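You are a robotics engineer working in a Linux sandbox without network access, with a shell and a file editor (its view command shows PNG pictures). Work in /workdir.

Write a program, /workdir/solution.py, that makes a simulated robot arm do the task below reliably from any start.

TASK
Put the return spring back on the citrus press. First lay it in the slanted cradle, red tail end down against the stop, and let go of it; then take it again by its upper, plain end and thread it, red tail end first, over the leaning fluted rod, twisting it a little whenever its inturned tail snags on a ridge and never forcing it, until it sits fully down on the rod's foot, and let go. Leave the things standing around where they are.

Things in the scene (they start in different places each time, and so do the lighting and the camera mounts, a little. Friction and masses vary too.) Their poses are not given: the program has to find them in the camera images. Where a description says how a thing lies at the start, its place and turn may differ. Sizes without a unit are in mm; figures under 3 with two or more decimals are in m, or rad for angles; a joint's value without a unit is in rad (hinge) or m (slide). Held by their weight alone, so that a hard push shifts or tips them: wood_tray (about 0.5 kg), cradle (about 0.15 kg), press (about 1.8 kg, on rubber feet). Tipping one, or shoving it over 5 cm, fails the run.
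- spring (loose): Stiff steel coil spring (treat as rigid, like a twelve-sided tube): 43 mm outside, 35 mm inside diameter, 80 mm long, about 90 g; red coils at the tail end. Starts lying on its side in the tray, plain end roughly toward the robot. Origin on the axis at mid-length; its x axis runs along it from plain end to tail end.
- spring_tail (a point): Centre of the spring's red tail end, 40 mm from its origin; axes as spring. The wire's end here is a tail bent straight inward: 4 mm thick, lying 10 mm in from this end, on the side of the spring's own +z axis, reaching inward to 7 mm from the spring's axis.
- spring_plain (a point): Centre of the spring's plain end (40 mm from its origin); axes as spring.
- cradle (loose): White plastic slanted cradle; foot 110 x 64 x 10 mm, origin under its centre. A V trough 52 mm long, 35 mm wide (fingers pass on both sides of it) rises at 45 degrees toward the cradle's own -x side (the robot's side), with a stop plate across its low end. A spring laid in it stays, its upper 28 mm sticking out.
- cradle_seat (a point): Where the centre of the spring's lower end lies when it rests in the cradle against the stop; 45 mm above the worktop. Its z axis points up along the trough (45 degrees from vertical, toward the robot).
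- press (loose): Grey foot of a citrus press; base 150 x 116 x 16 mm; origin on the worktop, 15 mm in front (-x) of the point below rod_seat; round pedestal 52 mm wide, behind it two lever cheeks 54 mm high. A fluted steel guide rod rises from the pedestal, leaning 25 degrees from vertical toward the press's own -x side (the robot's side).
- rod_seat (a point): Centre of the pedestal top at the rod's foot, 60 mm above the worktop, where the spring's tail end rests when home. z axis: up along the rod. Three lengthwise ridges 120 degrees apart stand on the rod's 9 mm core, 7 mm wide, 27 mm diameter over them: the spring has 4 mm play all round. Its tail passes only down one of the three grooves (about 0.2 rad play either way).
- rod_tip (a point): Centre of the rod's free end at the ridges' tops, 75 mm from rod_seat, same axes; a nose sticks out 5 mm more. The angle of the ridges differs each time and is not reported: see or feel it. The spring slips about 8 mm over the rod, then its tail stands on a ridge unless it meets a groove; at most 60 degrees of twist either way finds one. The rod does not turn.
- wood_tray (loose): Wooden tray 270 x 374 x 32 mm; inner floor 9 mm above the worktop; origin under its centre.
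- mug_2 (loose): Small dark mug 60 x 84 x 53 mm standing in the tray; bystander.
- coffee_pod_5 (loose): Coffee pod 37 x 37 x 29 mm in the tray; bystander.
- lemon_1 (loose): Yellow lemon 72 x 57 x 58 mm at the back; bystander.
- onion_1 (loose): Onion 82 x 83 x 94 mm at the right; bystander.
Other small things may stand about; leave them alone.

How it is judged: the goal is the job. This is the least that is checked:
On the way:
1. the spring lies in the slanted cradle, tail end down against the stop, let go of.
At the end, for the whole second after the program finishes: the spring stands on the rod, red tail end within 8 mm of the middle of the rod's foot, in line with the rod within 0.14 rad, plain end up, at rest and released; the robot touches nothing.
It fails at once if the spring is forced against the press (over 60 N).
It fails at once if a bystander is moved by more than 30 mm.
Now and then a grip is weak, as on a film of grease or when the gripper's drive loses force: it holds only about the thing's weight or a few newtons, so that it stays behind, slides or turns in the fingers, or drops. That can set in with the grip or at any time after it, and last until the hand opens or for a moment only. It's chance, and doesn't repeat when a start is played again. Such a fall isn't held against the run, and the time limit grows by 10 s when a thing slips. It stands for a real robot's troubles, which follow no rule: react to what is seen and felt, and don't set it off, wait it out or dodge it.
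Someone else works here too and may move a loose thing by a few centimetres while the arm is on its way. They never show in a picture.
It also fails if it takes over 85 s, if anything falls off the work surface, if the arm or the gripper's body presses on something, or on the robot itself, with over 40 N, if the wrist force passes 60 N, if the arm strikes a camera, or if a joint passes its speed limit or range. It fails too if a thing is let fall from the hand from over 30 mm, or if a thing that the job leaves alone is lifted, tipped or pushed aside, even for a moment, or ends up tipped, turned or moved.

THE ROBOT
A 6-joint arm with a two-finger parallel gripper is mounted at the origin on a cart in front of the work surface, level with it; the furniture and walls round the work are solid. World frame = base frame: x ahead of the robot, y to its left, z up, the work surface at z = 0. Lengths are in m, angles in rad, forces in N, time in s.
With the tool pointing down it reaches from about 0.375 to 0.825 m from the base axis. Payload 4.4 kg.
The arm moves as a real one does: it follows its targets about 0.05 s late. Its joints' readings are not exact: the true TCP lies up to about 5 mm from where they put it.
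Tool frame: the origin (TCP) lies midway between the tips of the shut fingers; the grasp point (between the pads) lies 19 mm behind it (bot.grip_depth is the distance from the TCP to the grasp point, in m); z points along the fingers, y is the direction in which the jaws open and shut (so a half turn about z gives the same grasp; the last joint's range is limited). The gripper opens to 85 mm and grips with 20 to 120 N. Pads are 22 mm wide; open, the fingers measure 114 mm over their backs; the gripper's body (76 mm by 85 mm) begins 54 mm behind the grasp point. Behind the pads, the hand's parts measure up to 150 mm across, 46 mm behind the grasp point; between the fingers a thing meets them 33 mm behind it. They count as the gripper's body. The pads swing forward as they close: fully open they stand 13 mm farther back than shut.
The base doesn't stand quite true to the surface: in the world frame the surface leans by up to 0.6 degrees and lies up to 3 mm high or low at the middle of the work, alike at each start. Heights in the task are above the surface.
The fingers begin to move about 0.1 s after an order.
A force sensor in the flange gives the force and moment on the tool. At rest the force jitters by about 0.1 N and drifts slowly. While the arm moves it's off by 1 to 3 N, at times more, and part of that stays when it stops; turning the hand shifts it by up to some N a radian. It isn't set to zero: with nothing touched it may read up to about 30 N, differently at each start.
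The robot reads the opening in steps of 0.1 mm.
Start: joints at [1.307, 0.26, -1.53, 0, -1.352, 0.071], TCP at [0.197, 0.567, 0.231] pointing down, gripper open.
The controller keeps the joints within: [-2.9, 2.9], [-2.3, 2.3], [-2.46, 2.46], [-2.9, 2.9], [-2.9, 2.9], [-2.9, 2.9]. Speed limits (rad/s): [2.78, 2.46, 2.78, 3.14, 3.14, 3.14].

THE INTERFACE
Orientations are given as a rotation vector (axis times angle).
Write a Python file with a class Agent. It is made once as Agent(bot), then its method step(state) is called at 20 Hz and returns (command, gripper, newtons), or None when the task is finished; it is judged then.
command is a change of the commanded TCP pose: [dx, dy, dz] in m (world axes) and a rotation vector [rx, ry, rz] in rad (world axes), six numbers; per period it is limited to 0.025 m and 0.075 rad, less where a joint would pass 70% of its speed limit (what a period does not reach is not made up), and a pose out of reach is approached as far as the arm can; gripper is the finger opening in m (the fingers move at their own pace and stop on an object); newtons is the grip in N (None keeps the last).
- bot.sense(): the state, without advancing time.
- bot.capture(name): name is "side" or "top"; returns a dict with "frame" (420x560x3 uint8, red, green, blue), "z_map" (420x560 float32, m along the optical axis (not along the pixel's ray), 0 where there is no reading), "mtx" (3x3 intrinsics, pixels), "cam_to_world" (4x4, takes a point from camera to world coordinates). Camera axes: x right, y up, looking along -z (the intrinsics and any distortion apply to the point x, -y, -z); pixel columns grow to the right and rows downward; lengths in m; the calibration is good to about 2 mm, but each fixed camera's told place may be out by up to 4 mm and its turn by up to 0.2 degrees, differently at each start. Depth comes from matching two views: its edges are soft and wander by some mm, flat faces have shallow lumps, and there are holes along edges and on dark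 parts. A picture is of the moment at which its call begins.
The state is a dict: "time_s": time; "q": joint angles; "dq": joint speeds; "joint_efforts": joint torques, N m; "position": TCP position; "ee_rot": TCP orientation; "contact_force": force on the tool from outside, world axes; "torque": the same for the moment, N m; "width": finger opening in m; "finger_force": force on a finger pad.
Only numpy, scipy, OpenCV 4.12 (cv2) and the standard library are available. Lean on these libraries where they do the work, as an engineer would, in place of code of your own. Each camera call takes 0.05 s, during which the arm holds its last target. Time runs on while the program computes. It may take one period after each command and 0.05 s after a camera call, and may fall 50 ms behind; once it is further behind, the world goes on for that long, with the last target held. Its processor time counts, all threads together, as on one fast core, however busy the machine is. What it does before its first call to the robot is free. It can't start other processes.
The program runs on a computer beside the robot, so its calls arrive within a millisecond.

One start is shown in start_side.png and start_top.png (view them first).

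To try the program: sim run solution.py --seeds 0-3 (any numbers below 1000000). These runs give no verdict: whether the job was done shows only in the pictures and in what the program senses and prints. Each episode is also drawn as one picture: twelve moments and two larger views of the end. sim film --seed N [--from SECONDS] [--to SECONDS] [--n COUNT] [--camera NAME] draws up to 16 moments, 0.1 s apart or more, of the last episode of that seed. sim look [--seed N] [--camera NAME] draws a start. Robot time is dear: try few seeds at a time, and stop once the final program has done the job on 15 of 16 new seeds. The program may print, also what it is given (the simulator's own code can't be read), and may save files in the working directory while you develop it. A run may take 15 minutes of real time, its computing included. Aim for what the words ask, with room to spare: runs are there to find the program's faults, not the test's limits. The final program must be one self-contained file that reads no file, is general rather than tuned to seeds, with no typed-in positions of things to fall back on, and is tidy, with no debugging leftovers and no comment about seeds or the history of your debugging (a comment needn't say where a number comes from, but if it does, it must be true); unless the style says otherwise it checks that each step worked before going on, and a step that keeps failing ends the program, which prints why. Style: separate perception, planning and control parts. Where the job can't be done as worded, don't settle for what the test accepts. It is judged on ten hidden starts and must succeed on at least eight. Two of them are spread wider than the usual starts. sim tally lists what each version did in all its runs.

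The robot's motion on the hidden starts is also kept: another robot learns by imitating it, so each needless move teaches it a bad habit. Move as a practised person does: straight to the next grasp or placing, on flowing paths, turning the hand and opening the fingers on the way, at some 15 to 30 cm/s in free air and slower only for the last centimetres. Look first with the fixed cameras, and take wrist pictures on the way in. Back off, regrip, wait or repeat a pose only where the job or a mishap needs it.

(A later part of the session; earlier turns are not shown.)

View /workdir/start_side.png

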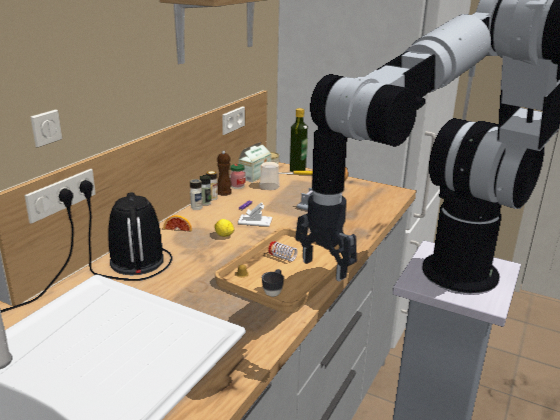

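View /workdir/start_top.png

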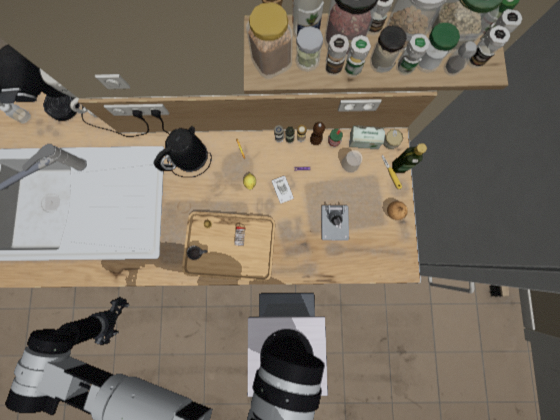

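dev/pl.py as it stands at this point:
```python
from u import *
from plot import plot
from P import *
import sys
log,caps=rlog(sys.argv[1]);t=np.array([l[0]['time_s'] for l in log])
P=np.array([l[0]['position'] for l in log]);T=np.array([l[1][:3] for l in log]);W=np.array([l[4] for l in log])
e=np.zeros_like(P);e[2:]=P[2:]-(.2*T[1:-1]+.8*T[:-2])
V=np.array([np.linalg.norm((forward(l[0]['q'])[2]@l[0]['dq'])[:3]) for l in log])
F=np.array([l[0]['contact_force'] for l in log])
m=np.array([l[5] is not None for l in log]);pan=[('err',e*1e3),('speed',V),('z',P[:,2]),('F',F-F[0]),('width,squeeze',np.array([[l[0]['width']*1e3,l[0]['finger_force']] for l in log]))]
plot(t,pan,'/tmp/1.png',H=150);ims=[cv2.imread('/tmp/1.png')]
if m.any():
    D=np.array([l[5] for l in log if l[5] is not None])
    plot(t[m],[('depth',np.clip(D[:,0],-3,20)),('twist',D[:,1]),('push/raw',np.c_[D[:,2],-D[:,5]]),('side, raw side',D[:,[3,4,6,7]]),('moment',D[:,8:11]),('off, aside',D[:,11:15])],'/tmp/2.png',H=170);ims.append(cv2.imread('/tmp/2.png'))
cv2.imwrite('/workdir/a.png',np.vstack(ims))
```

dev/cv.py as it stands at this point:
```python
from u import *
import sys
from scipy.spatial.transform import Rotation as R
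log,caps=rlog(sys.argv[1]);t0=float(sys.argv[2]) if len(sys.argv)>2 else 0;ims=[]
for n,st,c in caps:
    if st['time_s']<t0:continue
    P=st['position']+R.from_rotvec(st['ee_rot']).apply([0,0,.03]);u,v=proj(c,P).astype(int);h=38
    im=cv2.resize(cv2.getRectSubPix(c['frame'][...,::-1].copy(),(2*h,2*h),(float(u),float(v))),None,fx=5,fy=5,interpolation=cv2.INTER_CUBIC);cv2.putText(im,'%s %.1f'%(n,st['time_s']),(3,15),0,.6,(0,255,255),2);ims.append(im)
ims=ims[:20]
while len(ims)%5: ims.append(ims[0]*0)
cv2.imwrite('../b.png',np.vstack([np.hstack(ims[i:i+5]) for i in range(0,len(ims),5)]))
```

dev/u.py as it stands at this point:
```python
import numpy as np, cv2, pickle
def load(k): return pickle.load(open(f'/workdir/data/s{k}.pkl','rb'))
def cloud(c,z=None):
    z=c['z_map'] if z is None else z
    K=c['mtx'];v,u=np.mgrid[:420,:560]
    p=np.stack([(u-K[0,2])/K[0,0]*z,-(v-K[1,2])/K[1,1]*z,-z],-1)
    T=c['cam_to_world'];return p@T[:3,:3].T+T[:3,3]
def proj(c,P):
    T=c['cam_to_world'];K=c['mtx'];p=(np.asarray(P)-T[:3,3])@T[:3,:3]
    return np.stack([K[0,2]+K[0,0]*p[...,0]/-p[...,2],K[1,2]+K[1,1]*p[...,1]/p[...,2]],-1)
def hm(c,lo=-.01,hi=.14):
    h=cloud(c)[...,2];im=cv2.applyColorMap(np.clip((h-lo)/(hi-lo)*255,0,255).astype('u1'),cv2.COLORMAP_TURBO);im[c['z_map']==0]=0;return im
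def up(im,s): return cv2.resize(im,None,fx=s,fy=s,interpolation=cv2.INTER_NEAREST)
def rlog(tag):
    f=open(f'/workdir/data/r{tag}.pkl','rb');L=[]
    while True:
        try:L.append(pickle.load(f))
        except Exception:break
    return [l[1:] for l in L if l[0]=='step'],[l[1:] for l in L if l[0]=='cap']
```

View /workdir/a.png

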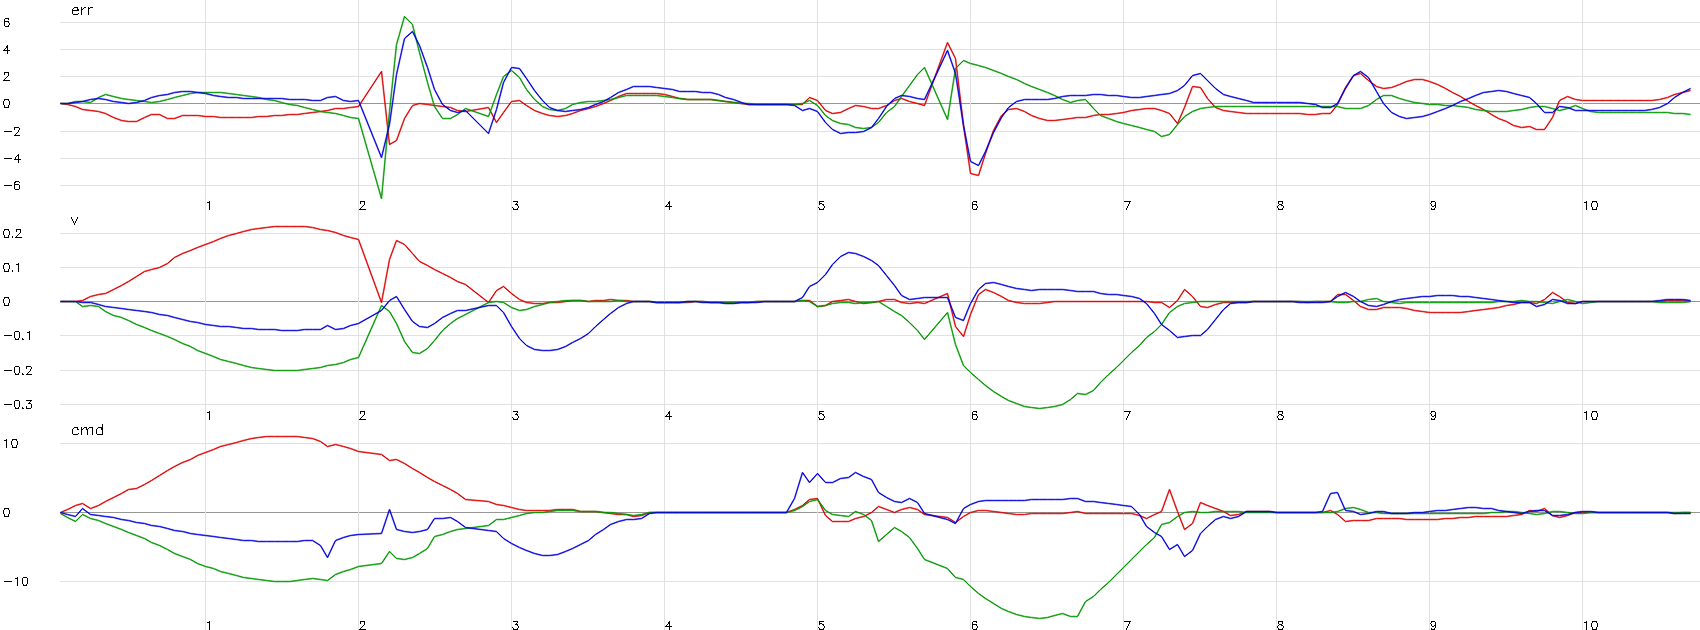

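```bash
cd /workdir; sim run dev/logged.py --seeds 0-3
```

```text
seed 0: ran (25.75 s, 0.3 s of it while the program computed)
  peaks (forces smoothed over 0.04 s; joint_speed as a share of its limit): {'wrist_N': 28.73, 'joint_speed': 0.46}
  printed:
    LOG 045825
       grasp [0.596 0.277 0.032] [ 0.965  0.261 -0.   ] 0.042 70 0.075 0.0
      3.2 s: the spring has been moved
       grasp [0.588 0.289 0.032] [ 0.965  0.261 -0.   ] 0.042 70 0.075 0.0
      3.7 s: the spring has been moved
       grasp [0.595 0.276 0.032] [ 0.965  0.261 -0.   ] 0.042 70 0.075 0.0
      4.3 s: the spring has been moved
       grasp [0.588 0.289 0.032] [ 0.965  0.261 -0.   ] 0.042 70 0.075 0.0
      4.8 s: the spring has been moved
      4.8 s: the spring does not stay where it is
       gap press None None [ 615.1 -359.1  100. ] {'spring': [1.2, 2.7], 'cradle': [0.8, 2.4], 'press': [1.1, 1.7]}
       gap cradle None None [ 553.6 -121.6  -50.3] {'spring': [1.2, 2.7], 'cradle': [0.8, 2.4], 'press': [1.1, 1.7]}
       gap press None None [ 615.1 -359.1  100. ] {'spring': [1.2, 2.7], 'cradle': [0.9, 2.4], 'press': [1.1, 1.7]}
       gap cradle None None [ 553.5 -121.6  -49.7] {'spring': [1.2, 2.7], 'cradle': [0.9, 2.4], 'press': [1.1, 1.7]}
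       grasp [0.594 0.276 0.032] [0.979 0.203 0.002] 0.042 70 0.075 0.0
       watch top (array([1. , 0.2]), 0.71) 0.0 [-0.7  3.6  0.1  1.   0.1  0.4]
       watch side (array([0.8, 0.3]), 0.84) 0.0 [ 1.7  4.3 -1.3  0.1 -2.2  0.9]
       11.4 touch to_go 1.1 push 20.0 aside [0. 0.]
       gap cradle -0.3 [0.2 0.1] [ 553.5 -121.6  -49.5] {'spring': [1.2, 2.7], 'cradle': [0.9, 2.4], 'press': [0.9, 1.9]}
     11.7 s: the spring lies in the cradle
       grasp [ 0.583 -0.123  0.044] [ 0.709 -0.03  -0.705] 0.065 15 0.066 0.0
       watch top (array([-0.2, -0.2]), 0.79) 0.0 [ 1.4  3.8 -1.4 -0.  -0.1 -1.4]
       watch side (array([0.1, 0. ]), 0.73) 0.0 [ 1.4  3.8 -1.4  0.  -0.1 -1.1]
       watch side (array([ 0.7, -0.2]), 0.5) 0.0 [ 3.5  4.6 -1.8 -0.9 -0.4 -0.9]
       watch top (array([-0.6,  0.2]), 0.89) 0.0 [ 3.3  3.7 -3.1  0.5 -1.2 -0.2]
       17.4 touch to_go 72.4 push 3.8 aside [0. 0.]
       18.1 touch to_go 68.5 push 3.3 aside [-1.3  0.5]
       18.9 touch to_go 66.7 push 3.7 aside [-2.8  1.8]
       19.5 touch to_go 66.6 push 3.6 aside [-2.8  1.8]
       20.1 touch to_go 66.5 push 2.9 aside [-2.8  1.8]
       watch side (array([-0.2, -0.7]), 0.67) 0.002463293571838458 [ 2.6  3.3 -3.2  0.7  1.3 -0.7]
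       watch side (array([0.2, 0.2]), 0.71) 0.00044323541902946455 [ 2.8  3.4 -3.2  0.7  0.9 -0.5]
       23.4 touch to_go -1.8 push 5.8 aside [-1.7  1.9]
       gap press -4.0 [ 0.1 -1. ] [ 615.5 -363.4  102.1] {'spring': [1.2, 2.7], 'cradle': [0.9, 2.4], 'press': [1.1, 1.7]}
     24.4 s: the spring sits on the rod's foot
seed 1: ran (19.07 s, 0.12 s of it while the program computed)
  peaks (forces smoothed over 0.04 s; joint_speed as a share of its limit): {'wrist_N': 46.51, 'joint_speed': 0.51}
  printed:
    LOG 012155
       grasp [0.505 0.167 0.034] [0.86  0.511 0.   ] 0.042 70 0.075 0.0
       watch top (array([ 2.3, -1.1]), 0.73) 0.0 [-4.9  8.4  2.4  0.8  0.1  0.3]
       watch side (array([ 0.9, -0.7]), 0.86) 0.0 [-5.4  8.5 -0.9  3.3 -1.8  0.4]
       gap cradle -0.6 [ 0.2 -0. ] [618.7 -56.7 232.8] {'spring': [0.7, -1.6], 'press': [0.4, -0.6], 'cradle': [1.0, -0.9]}
      7.6 s: the spring lies in the cradle
       grasp [ 0.648 -0.05   0.047] [ 0.689  0.168 -0.705] 0.065 12 0.066 0.0
       watch top (array([-0.1, -0.8]), 0.67) 0.0 [-5.4  8.9 -0.8 -1.  -0.4 -4.7]
       watch side (array([0.6, 0.3]), 0.8) 0.0 [-5.3  9.  -0.8 -0.5 -0.4 -1.2]
       watch side (array([0.4, 0.3]), 0.65) 0.0 [-3.7  9.4 -0.4 -1.4 -1.2 -0.8]
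       watch top None None [-3.7  9.4 -0.4 -1.4 -1.2 -0.8]
       watch side (array([0.2, 0.3]), 0.7) 0.0009180320327649254 [-3.1  9.5 -0.2 -1.8 -2.  -0.7]
       16.7 touch to_go 0.8 push 28.1 aside [-0.   0.1]
       gap press -1.6 [-0.1 -0.4] [ 512.9 -185.5  -87.1] {'spring': [0.7, -1.6], 'press': [0.5, -0.7], 'cradle': [1.0, -0.9]}
     17.7 s: the spring sits on the rod's foot
seed 2: ran (26.88 s, 0.13 s of it while the program computed)
  peaks (forces smoothed over 0.04 s; joint_speed as a share of its limit): {'wrist_N': 16.61, 'joint_speed': 0.49}; upsets: ['cradle was moved 19 mm at 7.1 s']
  printed:
    LOG 003446
       grasp [0.639 0.252 0.037] [ 0.976 -0.218 -0.   ] 0.042 65 0.075 0.0
       watch top (array([1.3, 0.8]), 0.69) 0.0 [1.2 5.4 4.1 1.5 0.2 0.7]
      8.0 s: the cradle has been moved
       watch side (array([ 0.3, -0.5]), 0.76) 0.0 [0.5 6.3 2.9 3.1 0.2 0.5]
       watch side (array([-0.2, -0.1]), 0.79) 0.0 [0.1 6.3 3.  3.3 0.5 0.5]
       9.8 touch to_go 1.3 push 3.0 aside [0. 0.]
       gap cradle None None [ 535.1 -271.6 -229.4] {'spring': [-1.0, 3.1], 'press': [-1.6, 2.6], 'cradle': [-1.7, 2.3]}
       gap cradle None None [ 535.1 -271.6 -229.4] {'spring': [-1.0, 3.1], 'press': [-1.6, 2.6], 'cradle': [-1.7, 2.3]}
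       gap cradle None None [ 535.1 -271.6 -229.4] {'spring': [-1.0, 3.1], 'press': [-1.6, 2.6], 'cradle': [-1.7, 2.3]}
       gap cradle None None [ 535.1 -271.6 -229.4] {'spring': [-1.0, 3.1], 'press': [-1.6, 2.6], 'cradle': [-1.7, 2.3]}
     10.4 s: the spring is not against the cradle's stop
       gap press None None [ 531.8 -102.4  190.6] {'spring': [-1.0, 3.1], 'press': [-1.6, 2.6], 'cradle': [-1.7, 2.3]}
       gap cradle None None [ 535.1 -271.6 -229.4] {'spring': [-1.0, 3.1], 'press': [-1.6, 2.6], 'cradle': [-1.7, 2.3]}
       gap press None None [ 531.8 -102.4  191.6] {'spring': [-1.0, 3.1], 'press': [-1.6, 2.6], 'cradle': [-1.9, 2.2]}
       gap cradle 1.4 None [ 535.7 -271.8 -217. ] {'spring': [-1.0, 3.1], 'press': [-1.6, 2.6], 'cradle': [-1.9, 2.2]}
       gap press None None [ 531.8 -102.4  191.7] {'spring': [-1.0, 3.1], 'press': [-1.6, 2.6], 'cradle': [-1.9, 2.2]}
       gap cradle 1.4 None [ 535.8 -271.8 -217.6] {'spring': [-1.0, 3.1], 'press': [-1.6, 2.6], 'cradle': [-1.9, 2.2]}
       grasp [ 0.565 -0.279  0.047] [ 0.695 -0.147 -0.704] 0.065 12 0.066 0.0
       watch top (array([-0.2, -0.2]), 0.72) 0.0 [-0.1  5.6  2.6  0.1 -0.3 -0.8]
       watch side None None [-0.1  5.6  2.6  0.1 -0.3 -0.8]
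       watch side (array([-1. , -0.6]), 0.59) 0.0 [-4.   5.3  2.6  1.7  1.5 -3. ]
       watch top None None [-4.   5.3  2.6  1.7  1.5 -3. ]
       18.3 touch to_go 75.6 push 4.1 aside [0. 0.]
       19.1 touch to_go 74.0 push 7.2 aside [-2.6 -1. ]
       20.4 touch to_go 67.2 push 6.1 aside [-4.1 -1. ]
       21.0 touch to_go 67.1 push 7.1 aside [-4.2 -0.9]
       21.4 touch to_go 67.1 push 4.4 aside [-3.8  0.5]
       21.9 touch to_go 66.9 push 3.2 aside [-2.1  3.7]
       22.0 touch to_go 66.8 push 3.0 aside [-1.4  4.7]
       watch side (array([-1.6, -0.2]), 0.69) 0.0026622320685846315 [-5.5  4.6  3.4 -0.8  1.8 -5.6]
       watch side (array([-0.3,  0.1]), 0.71) 0.0007614451076926612 [-5.6  4.5  3.5 -1.1  1.1 -5.8]
       23.4 touch to_go 63.2 push 2.5 aside [0.7 7. ]
       23.6 touch to_go 56.4 push 2.7 aside [1.2 5.5]
       24.3 touch to_go 8.8 push 2.6 aside [1.4 3. ]
       24.5 touch to_go 4.5 push 3.6 aside [0.6 3.5]
       gap press 0.3 [-0.2  0. ] [ 531.8 -102.4  192.2] {'spring': [-1.0, 3.1], 'press': [-1.6, 2.6], 'cradle': [-1.9, 2.2]}
     25.5 s: the spring sits on the rod's foot
seed 3: ran (19.32 s, 0.12 s of it while the program computed)
  peaks (forces smoothed over 0.04 s; joint_speed as a share of its limit): {'wrist_N': 28.61, 'joint_speed': 0.51}; upsets: ['cradle was moved 25 mm at 5.5 s']
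  printed:
    LOG 040996
       grasp [0.606 0.256 0.034] [ 0.985 -0.175 -0.   ] 0.042 65 0.075 0.0
       watch top (array([-0.1, -0. ]), 0.74) 0.0 [-0.1 -0.3  2.8 -0.1 -0.  -0. ]
      6.7 s: the cradle has been moved
       watch side (array([ 0.7, -0.4]), 0.86) 0.0 [-0.   0.7  0.8  1.6 -1.1  0.1]
       watch side (array([ 0.1, -0. ]), 0.86) 0.0 [ 0.1  0.8  0.6  1.7 -1.3  0.1]
       8.3 touch to_go 1.7 push 15.7 aside [0. 0.]
       gap cradle -0.7 [0.2 0. ] [ 628.3 -109.8 -152. ] {'spring': [0.2, -0.8], 'press': [0.1, -0.6]}
      8.5 s: the spring lies in the cradle
       grasp [ 0.658 -0.114  0.048] [ 0.7   -0.105 -0.706] 0.065 15 0.066 0.0
       watch top (array([ 0. , -0.1]), 0.81) 0.0 [ 0.1  0.8  0.6 -0.1 -0.  -0.4]
       watch side (array([0. , 0.6]), 0.76) 0.0 [ 0.   0.5  0.6  0.4 -0.6  2.7]
       watch side (array([-0.4, -0.2]), 0.66) 0.0 [-1.8  0.5  0.4  1.6 -0.   2.5]
       watch top None None [-1.8  0.5  0.4  1.6 -0.   2.5]
       watch side (array([0.3, 0.3]), 0.73) 0.0007399421275712775 [-0.9  0.5  0.6  1.1 -0.5  2.5]
       16.9 touch to_go 1.4 push 3.4 aside [0. 0.]
       gap press -0.5 [-0.6 -0.5] [ 514.7 -241.6 -128.6] {'spring': [0.2, -0.8], 'press': [0.1, -0.6]}
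     17.9 s: the spring sits on the rod's foot
seed 0 drawn, picture: /workdir/pics/film_17_0.png
seed 1 drawn, picture: /workdir/pics/film_17_1.png
seed 2 drawn, picture: /workdir/pics/film_17_2.png
seed 3 drawn, picture: /workdir/pics/film_17_3.png
4 run
```

```bash
cd /workdir/dev; python3 pl.py 012155; python3 cv.py 045825 3; cp ../b.png ../c.png; python3 cv.py 003446 7.5
```

View /workdir/a.png

View /workdir/c.png

View /workdir/b.png

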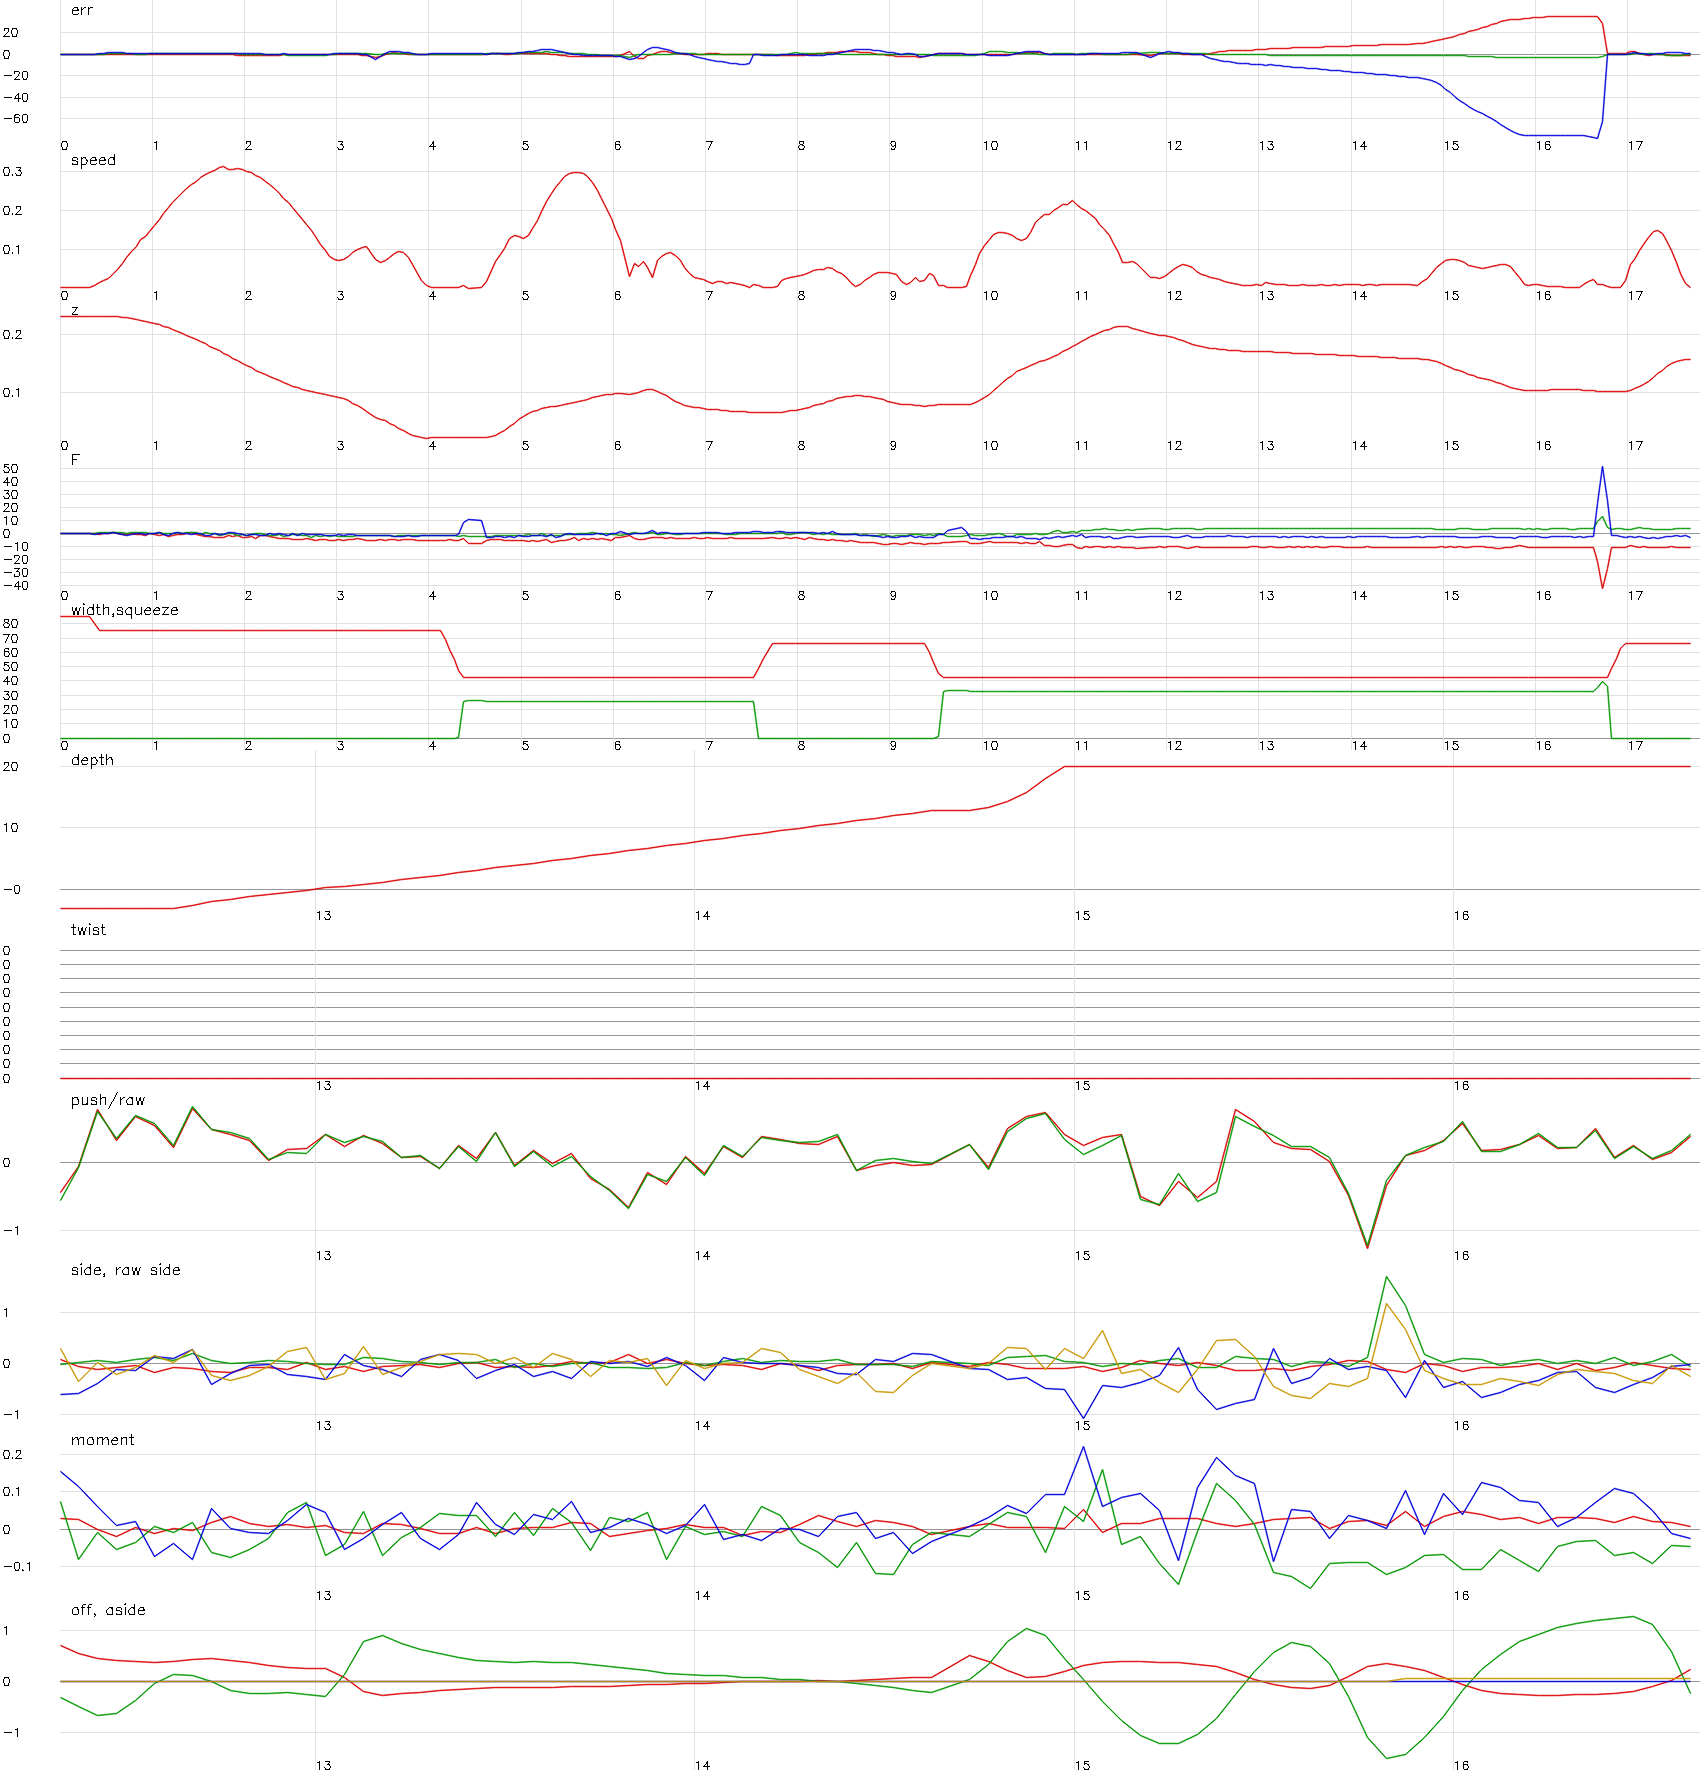

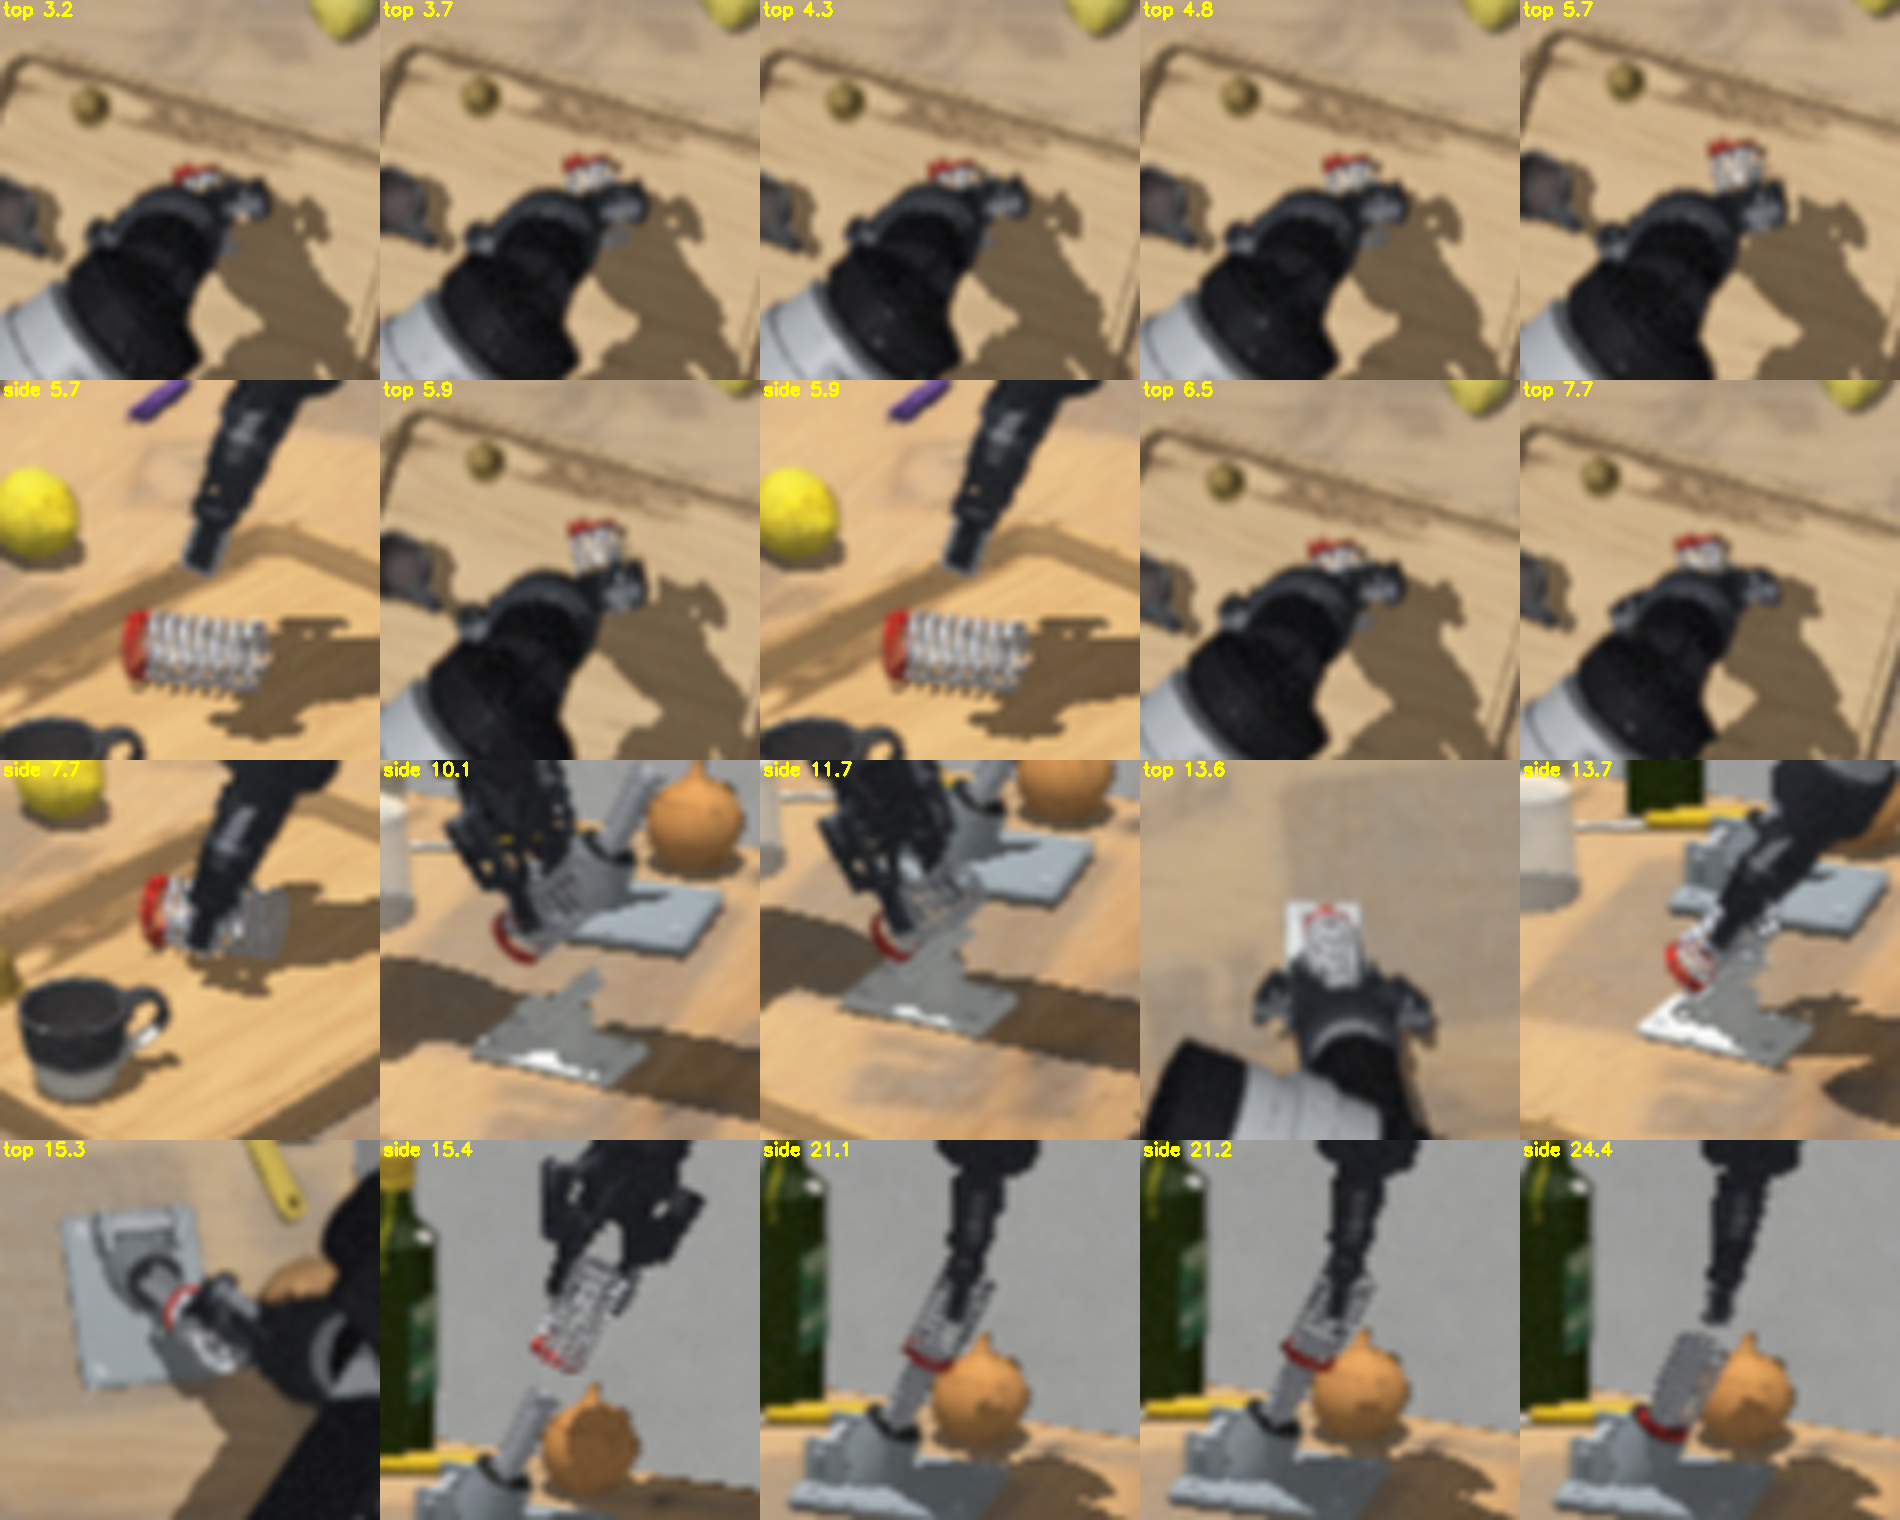

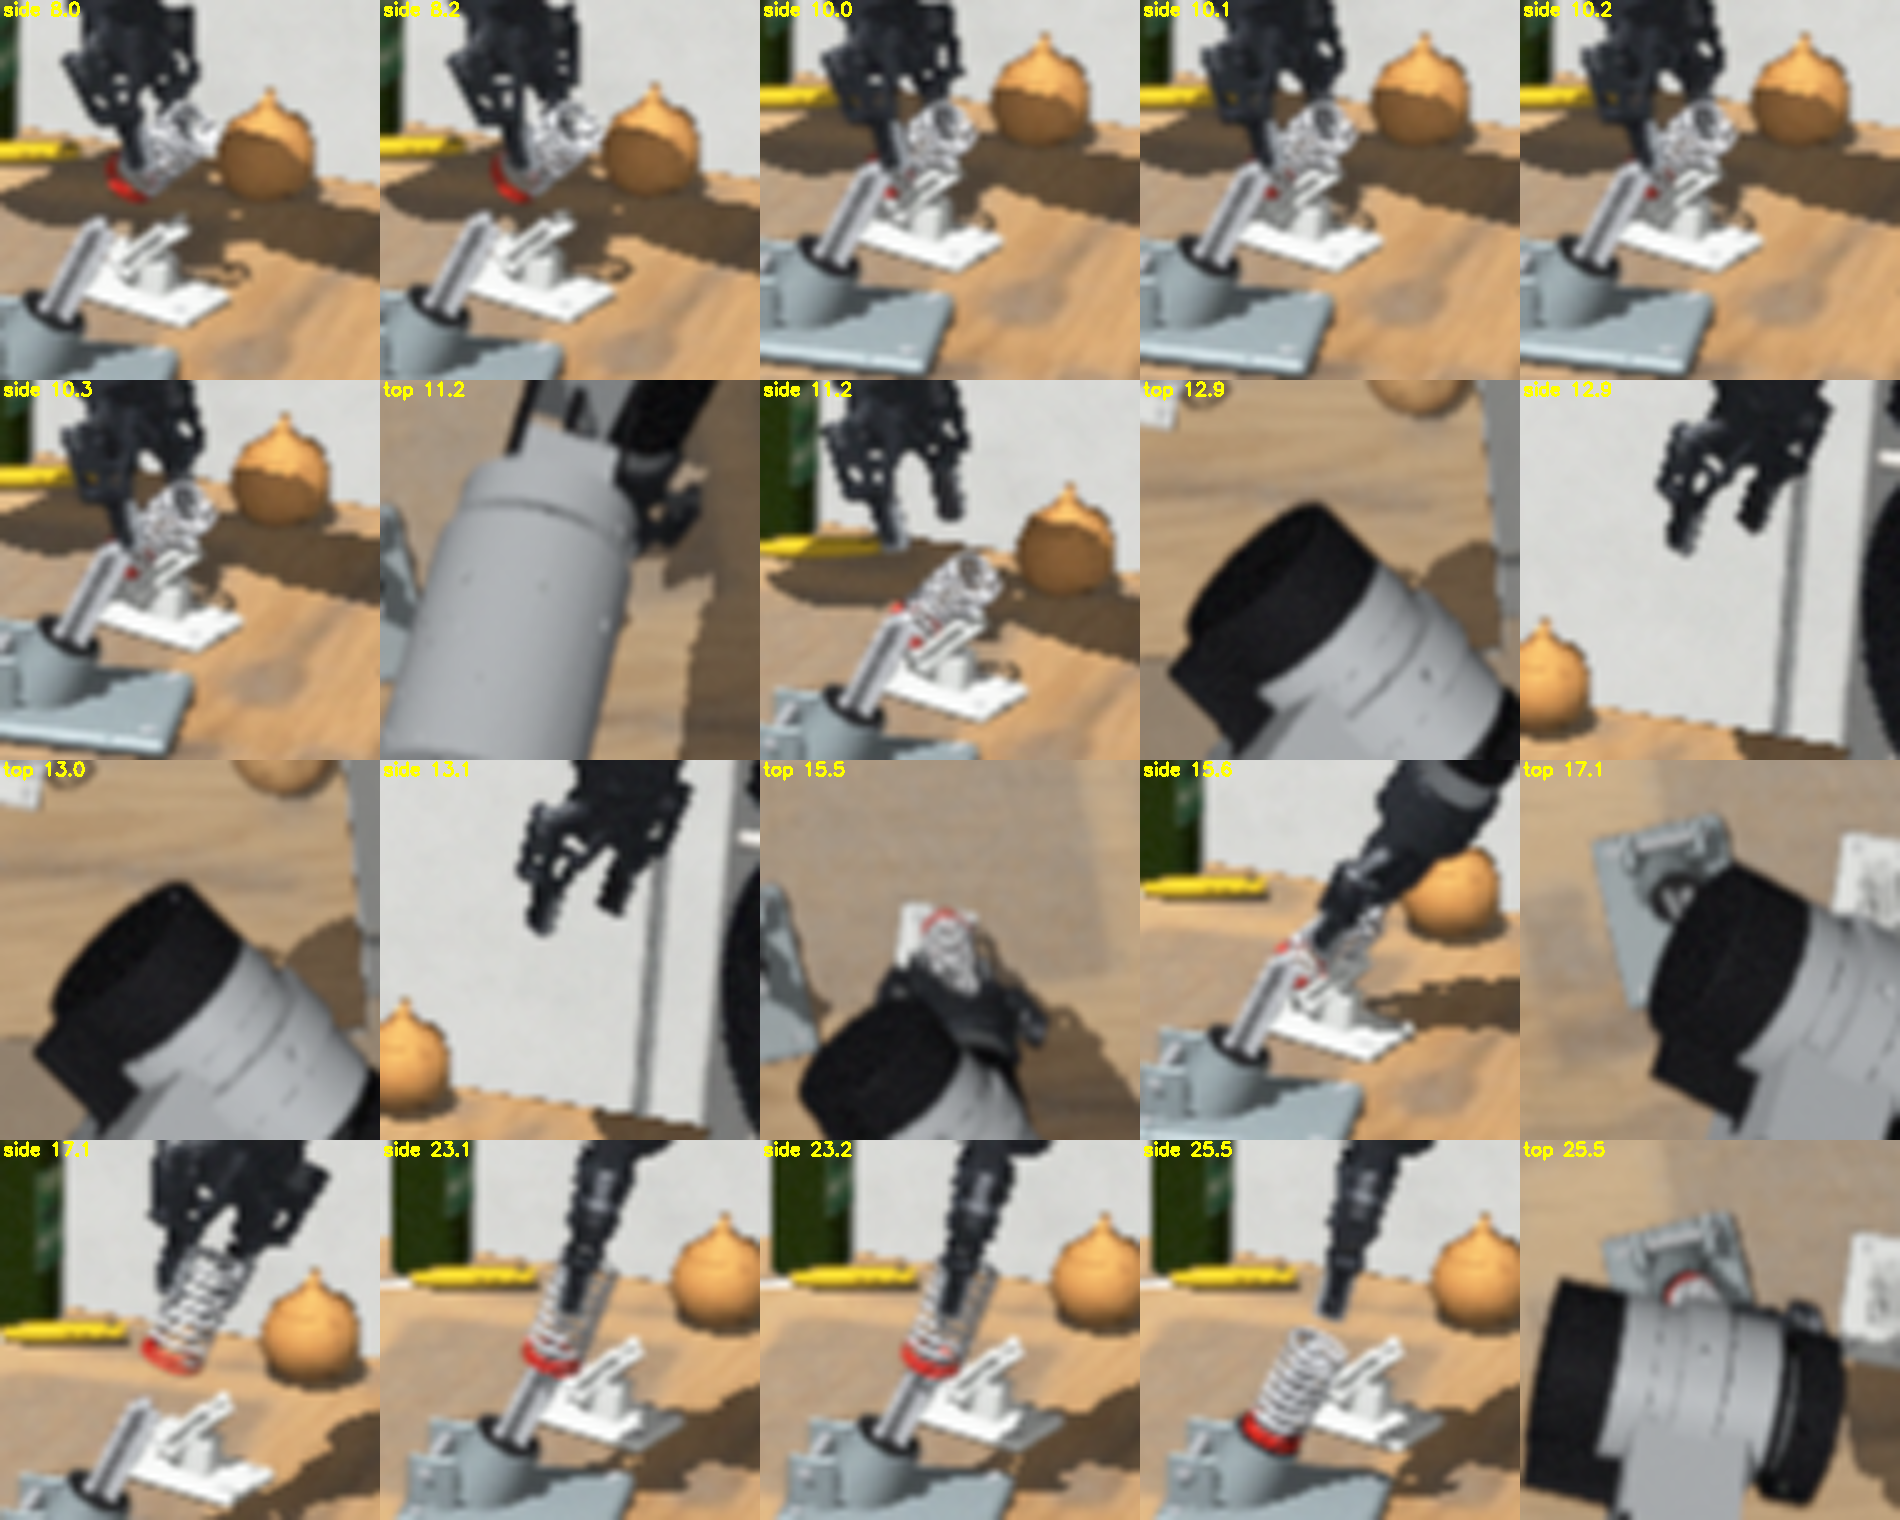

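```bash
cd /workdir/dev; cat > t10.py <<'E'
from u import *
from P import *
np.set_printoptions(precision=2,suppress=True,linewidth=160)
log,caps=rlog('045825')
top=View('top',caps[0][2]);S=Scene(top);f=S.press
for n,st,c in caps:
    if n!='top':continue
    v=View(n,c);m=f.follow([v]);e=f.edges(v,f.pose);r=f.misfit(v,f.pose,e)
    print('%.1f'%st['time_s'],m,f.pose*1e3,f.agreement(v,f.pose),[(int(np.isclose(f.normals[e[0]],k).sum()),round(float(np.median(r[np.isclose(f.normals[e[0]],k)])),2)) for k in(1,-1,1j,-1j)])
E
python3 -W ignore t10.py; python3 pl.py 003446
```

View /workdir/a.png

```text
0.0 False [ 615.15 -359.06  100.  ] 1.0 [(26, -0.0), (26, -0.21), (34, 1.16), (34, -1.13)]
3.2 False [ 615.15 -359.06  100.  ] 1.0 [(26, -0.03), (26, -0.19), (34, 1.17), (34, -1.13)]
3.7 False [ 615.15 -359.06  100.  ] 1.0 [(26, -0.02), (26, -0.19), (34, 1.17), (34, -1.14)]
4.3 False [ 615.15 -359.06  100.  ] 1.0 [(26, -0.01), (26, -0.21), (34, 1.17), (34, -1.14)]
4.8 False [ 615.15 -359.06  100.  ] 0.9333333333333333 [(26, -0.03), (26, -0.21), (34, 1.17), (34, -1.14)]
5.7 False [ 615.15 -359.06  100.  ] 1.0 [(26, -0.01), (26, -0.19), (34, 1.17), (34, -1.13)]
5.9 False [ 615.15 -359.06  100.  ] 1.0 [(26, -0.02), (26, -0.21), (34, 1.16), (34, -1.15)]
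6.5 False [ 615.15 -359.06  100.  ] 1.0 [(26, 0.01), (26, -0.18), (34, 1.16), (34, -1.14)]
7.7 False [ 615.15 -359.06  100.  ] 0.9333333333333333 [(26, -0.03), (26, -0.2), (34, 1.15), (34, -1.14)]
13.6 False [ 615.15 -359.06  100.  ] 1.0 [(26, -0.02), (26, -0.19), (34, 1.16), (34, -1.14)]
15.3 False [ 615.15 -359.06  100.  ] 0.8333333333333334 [(26, -0.02), (26, -0.21), (34, 1.16), (12, -1.13)]
24.4 True [ 615.62 -369.05  100.87] 0.4 [(6, -0.1), (8, -0.15), (34, -1.09), (0, nan)]
```

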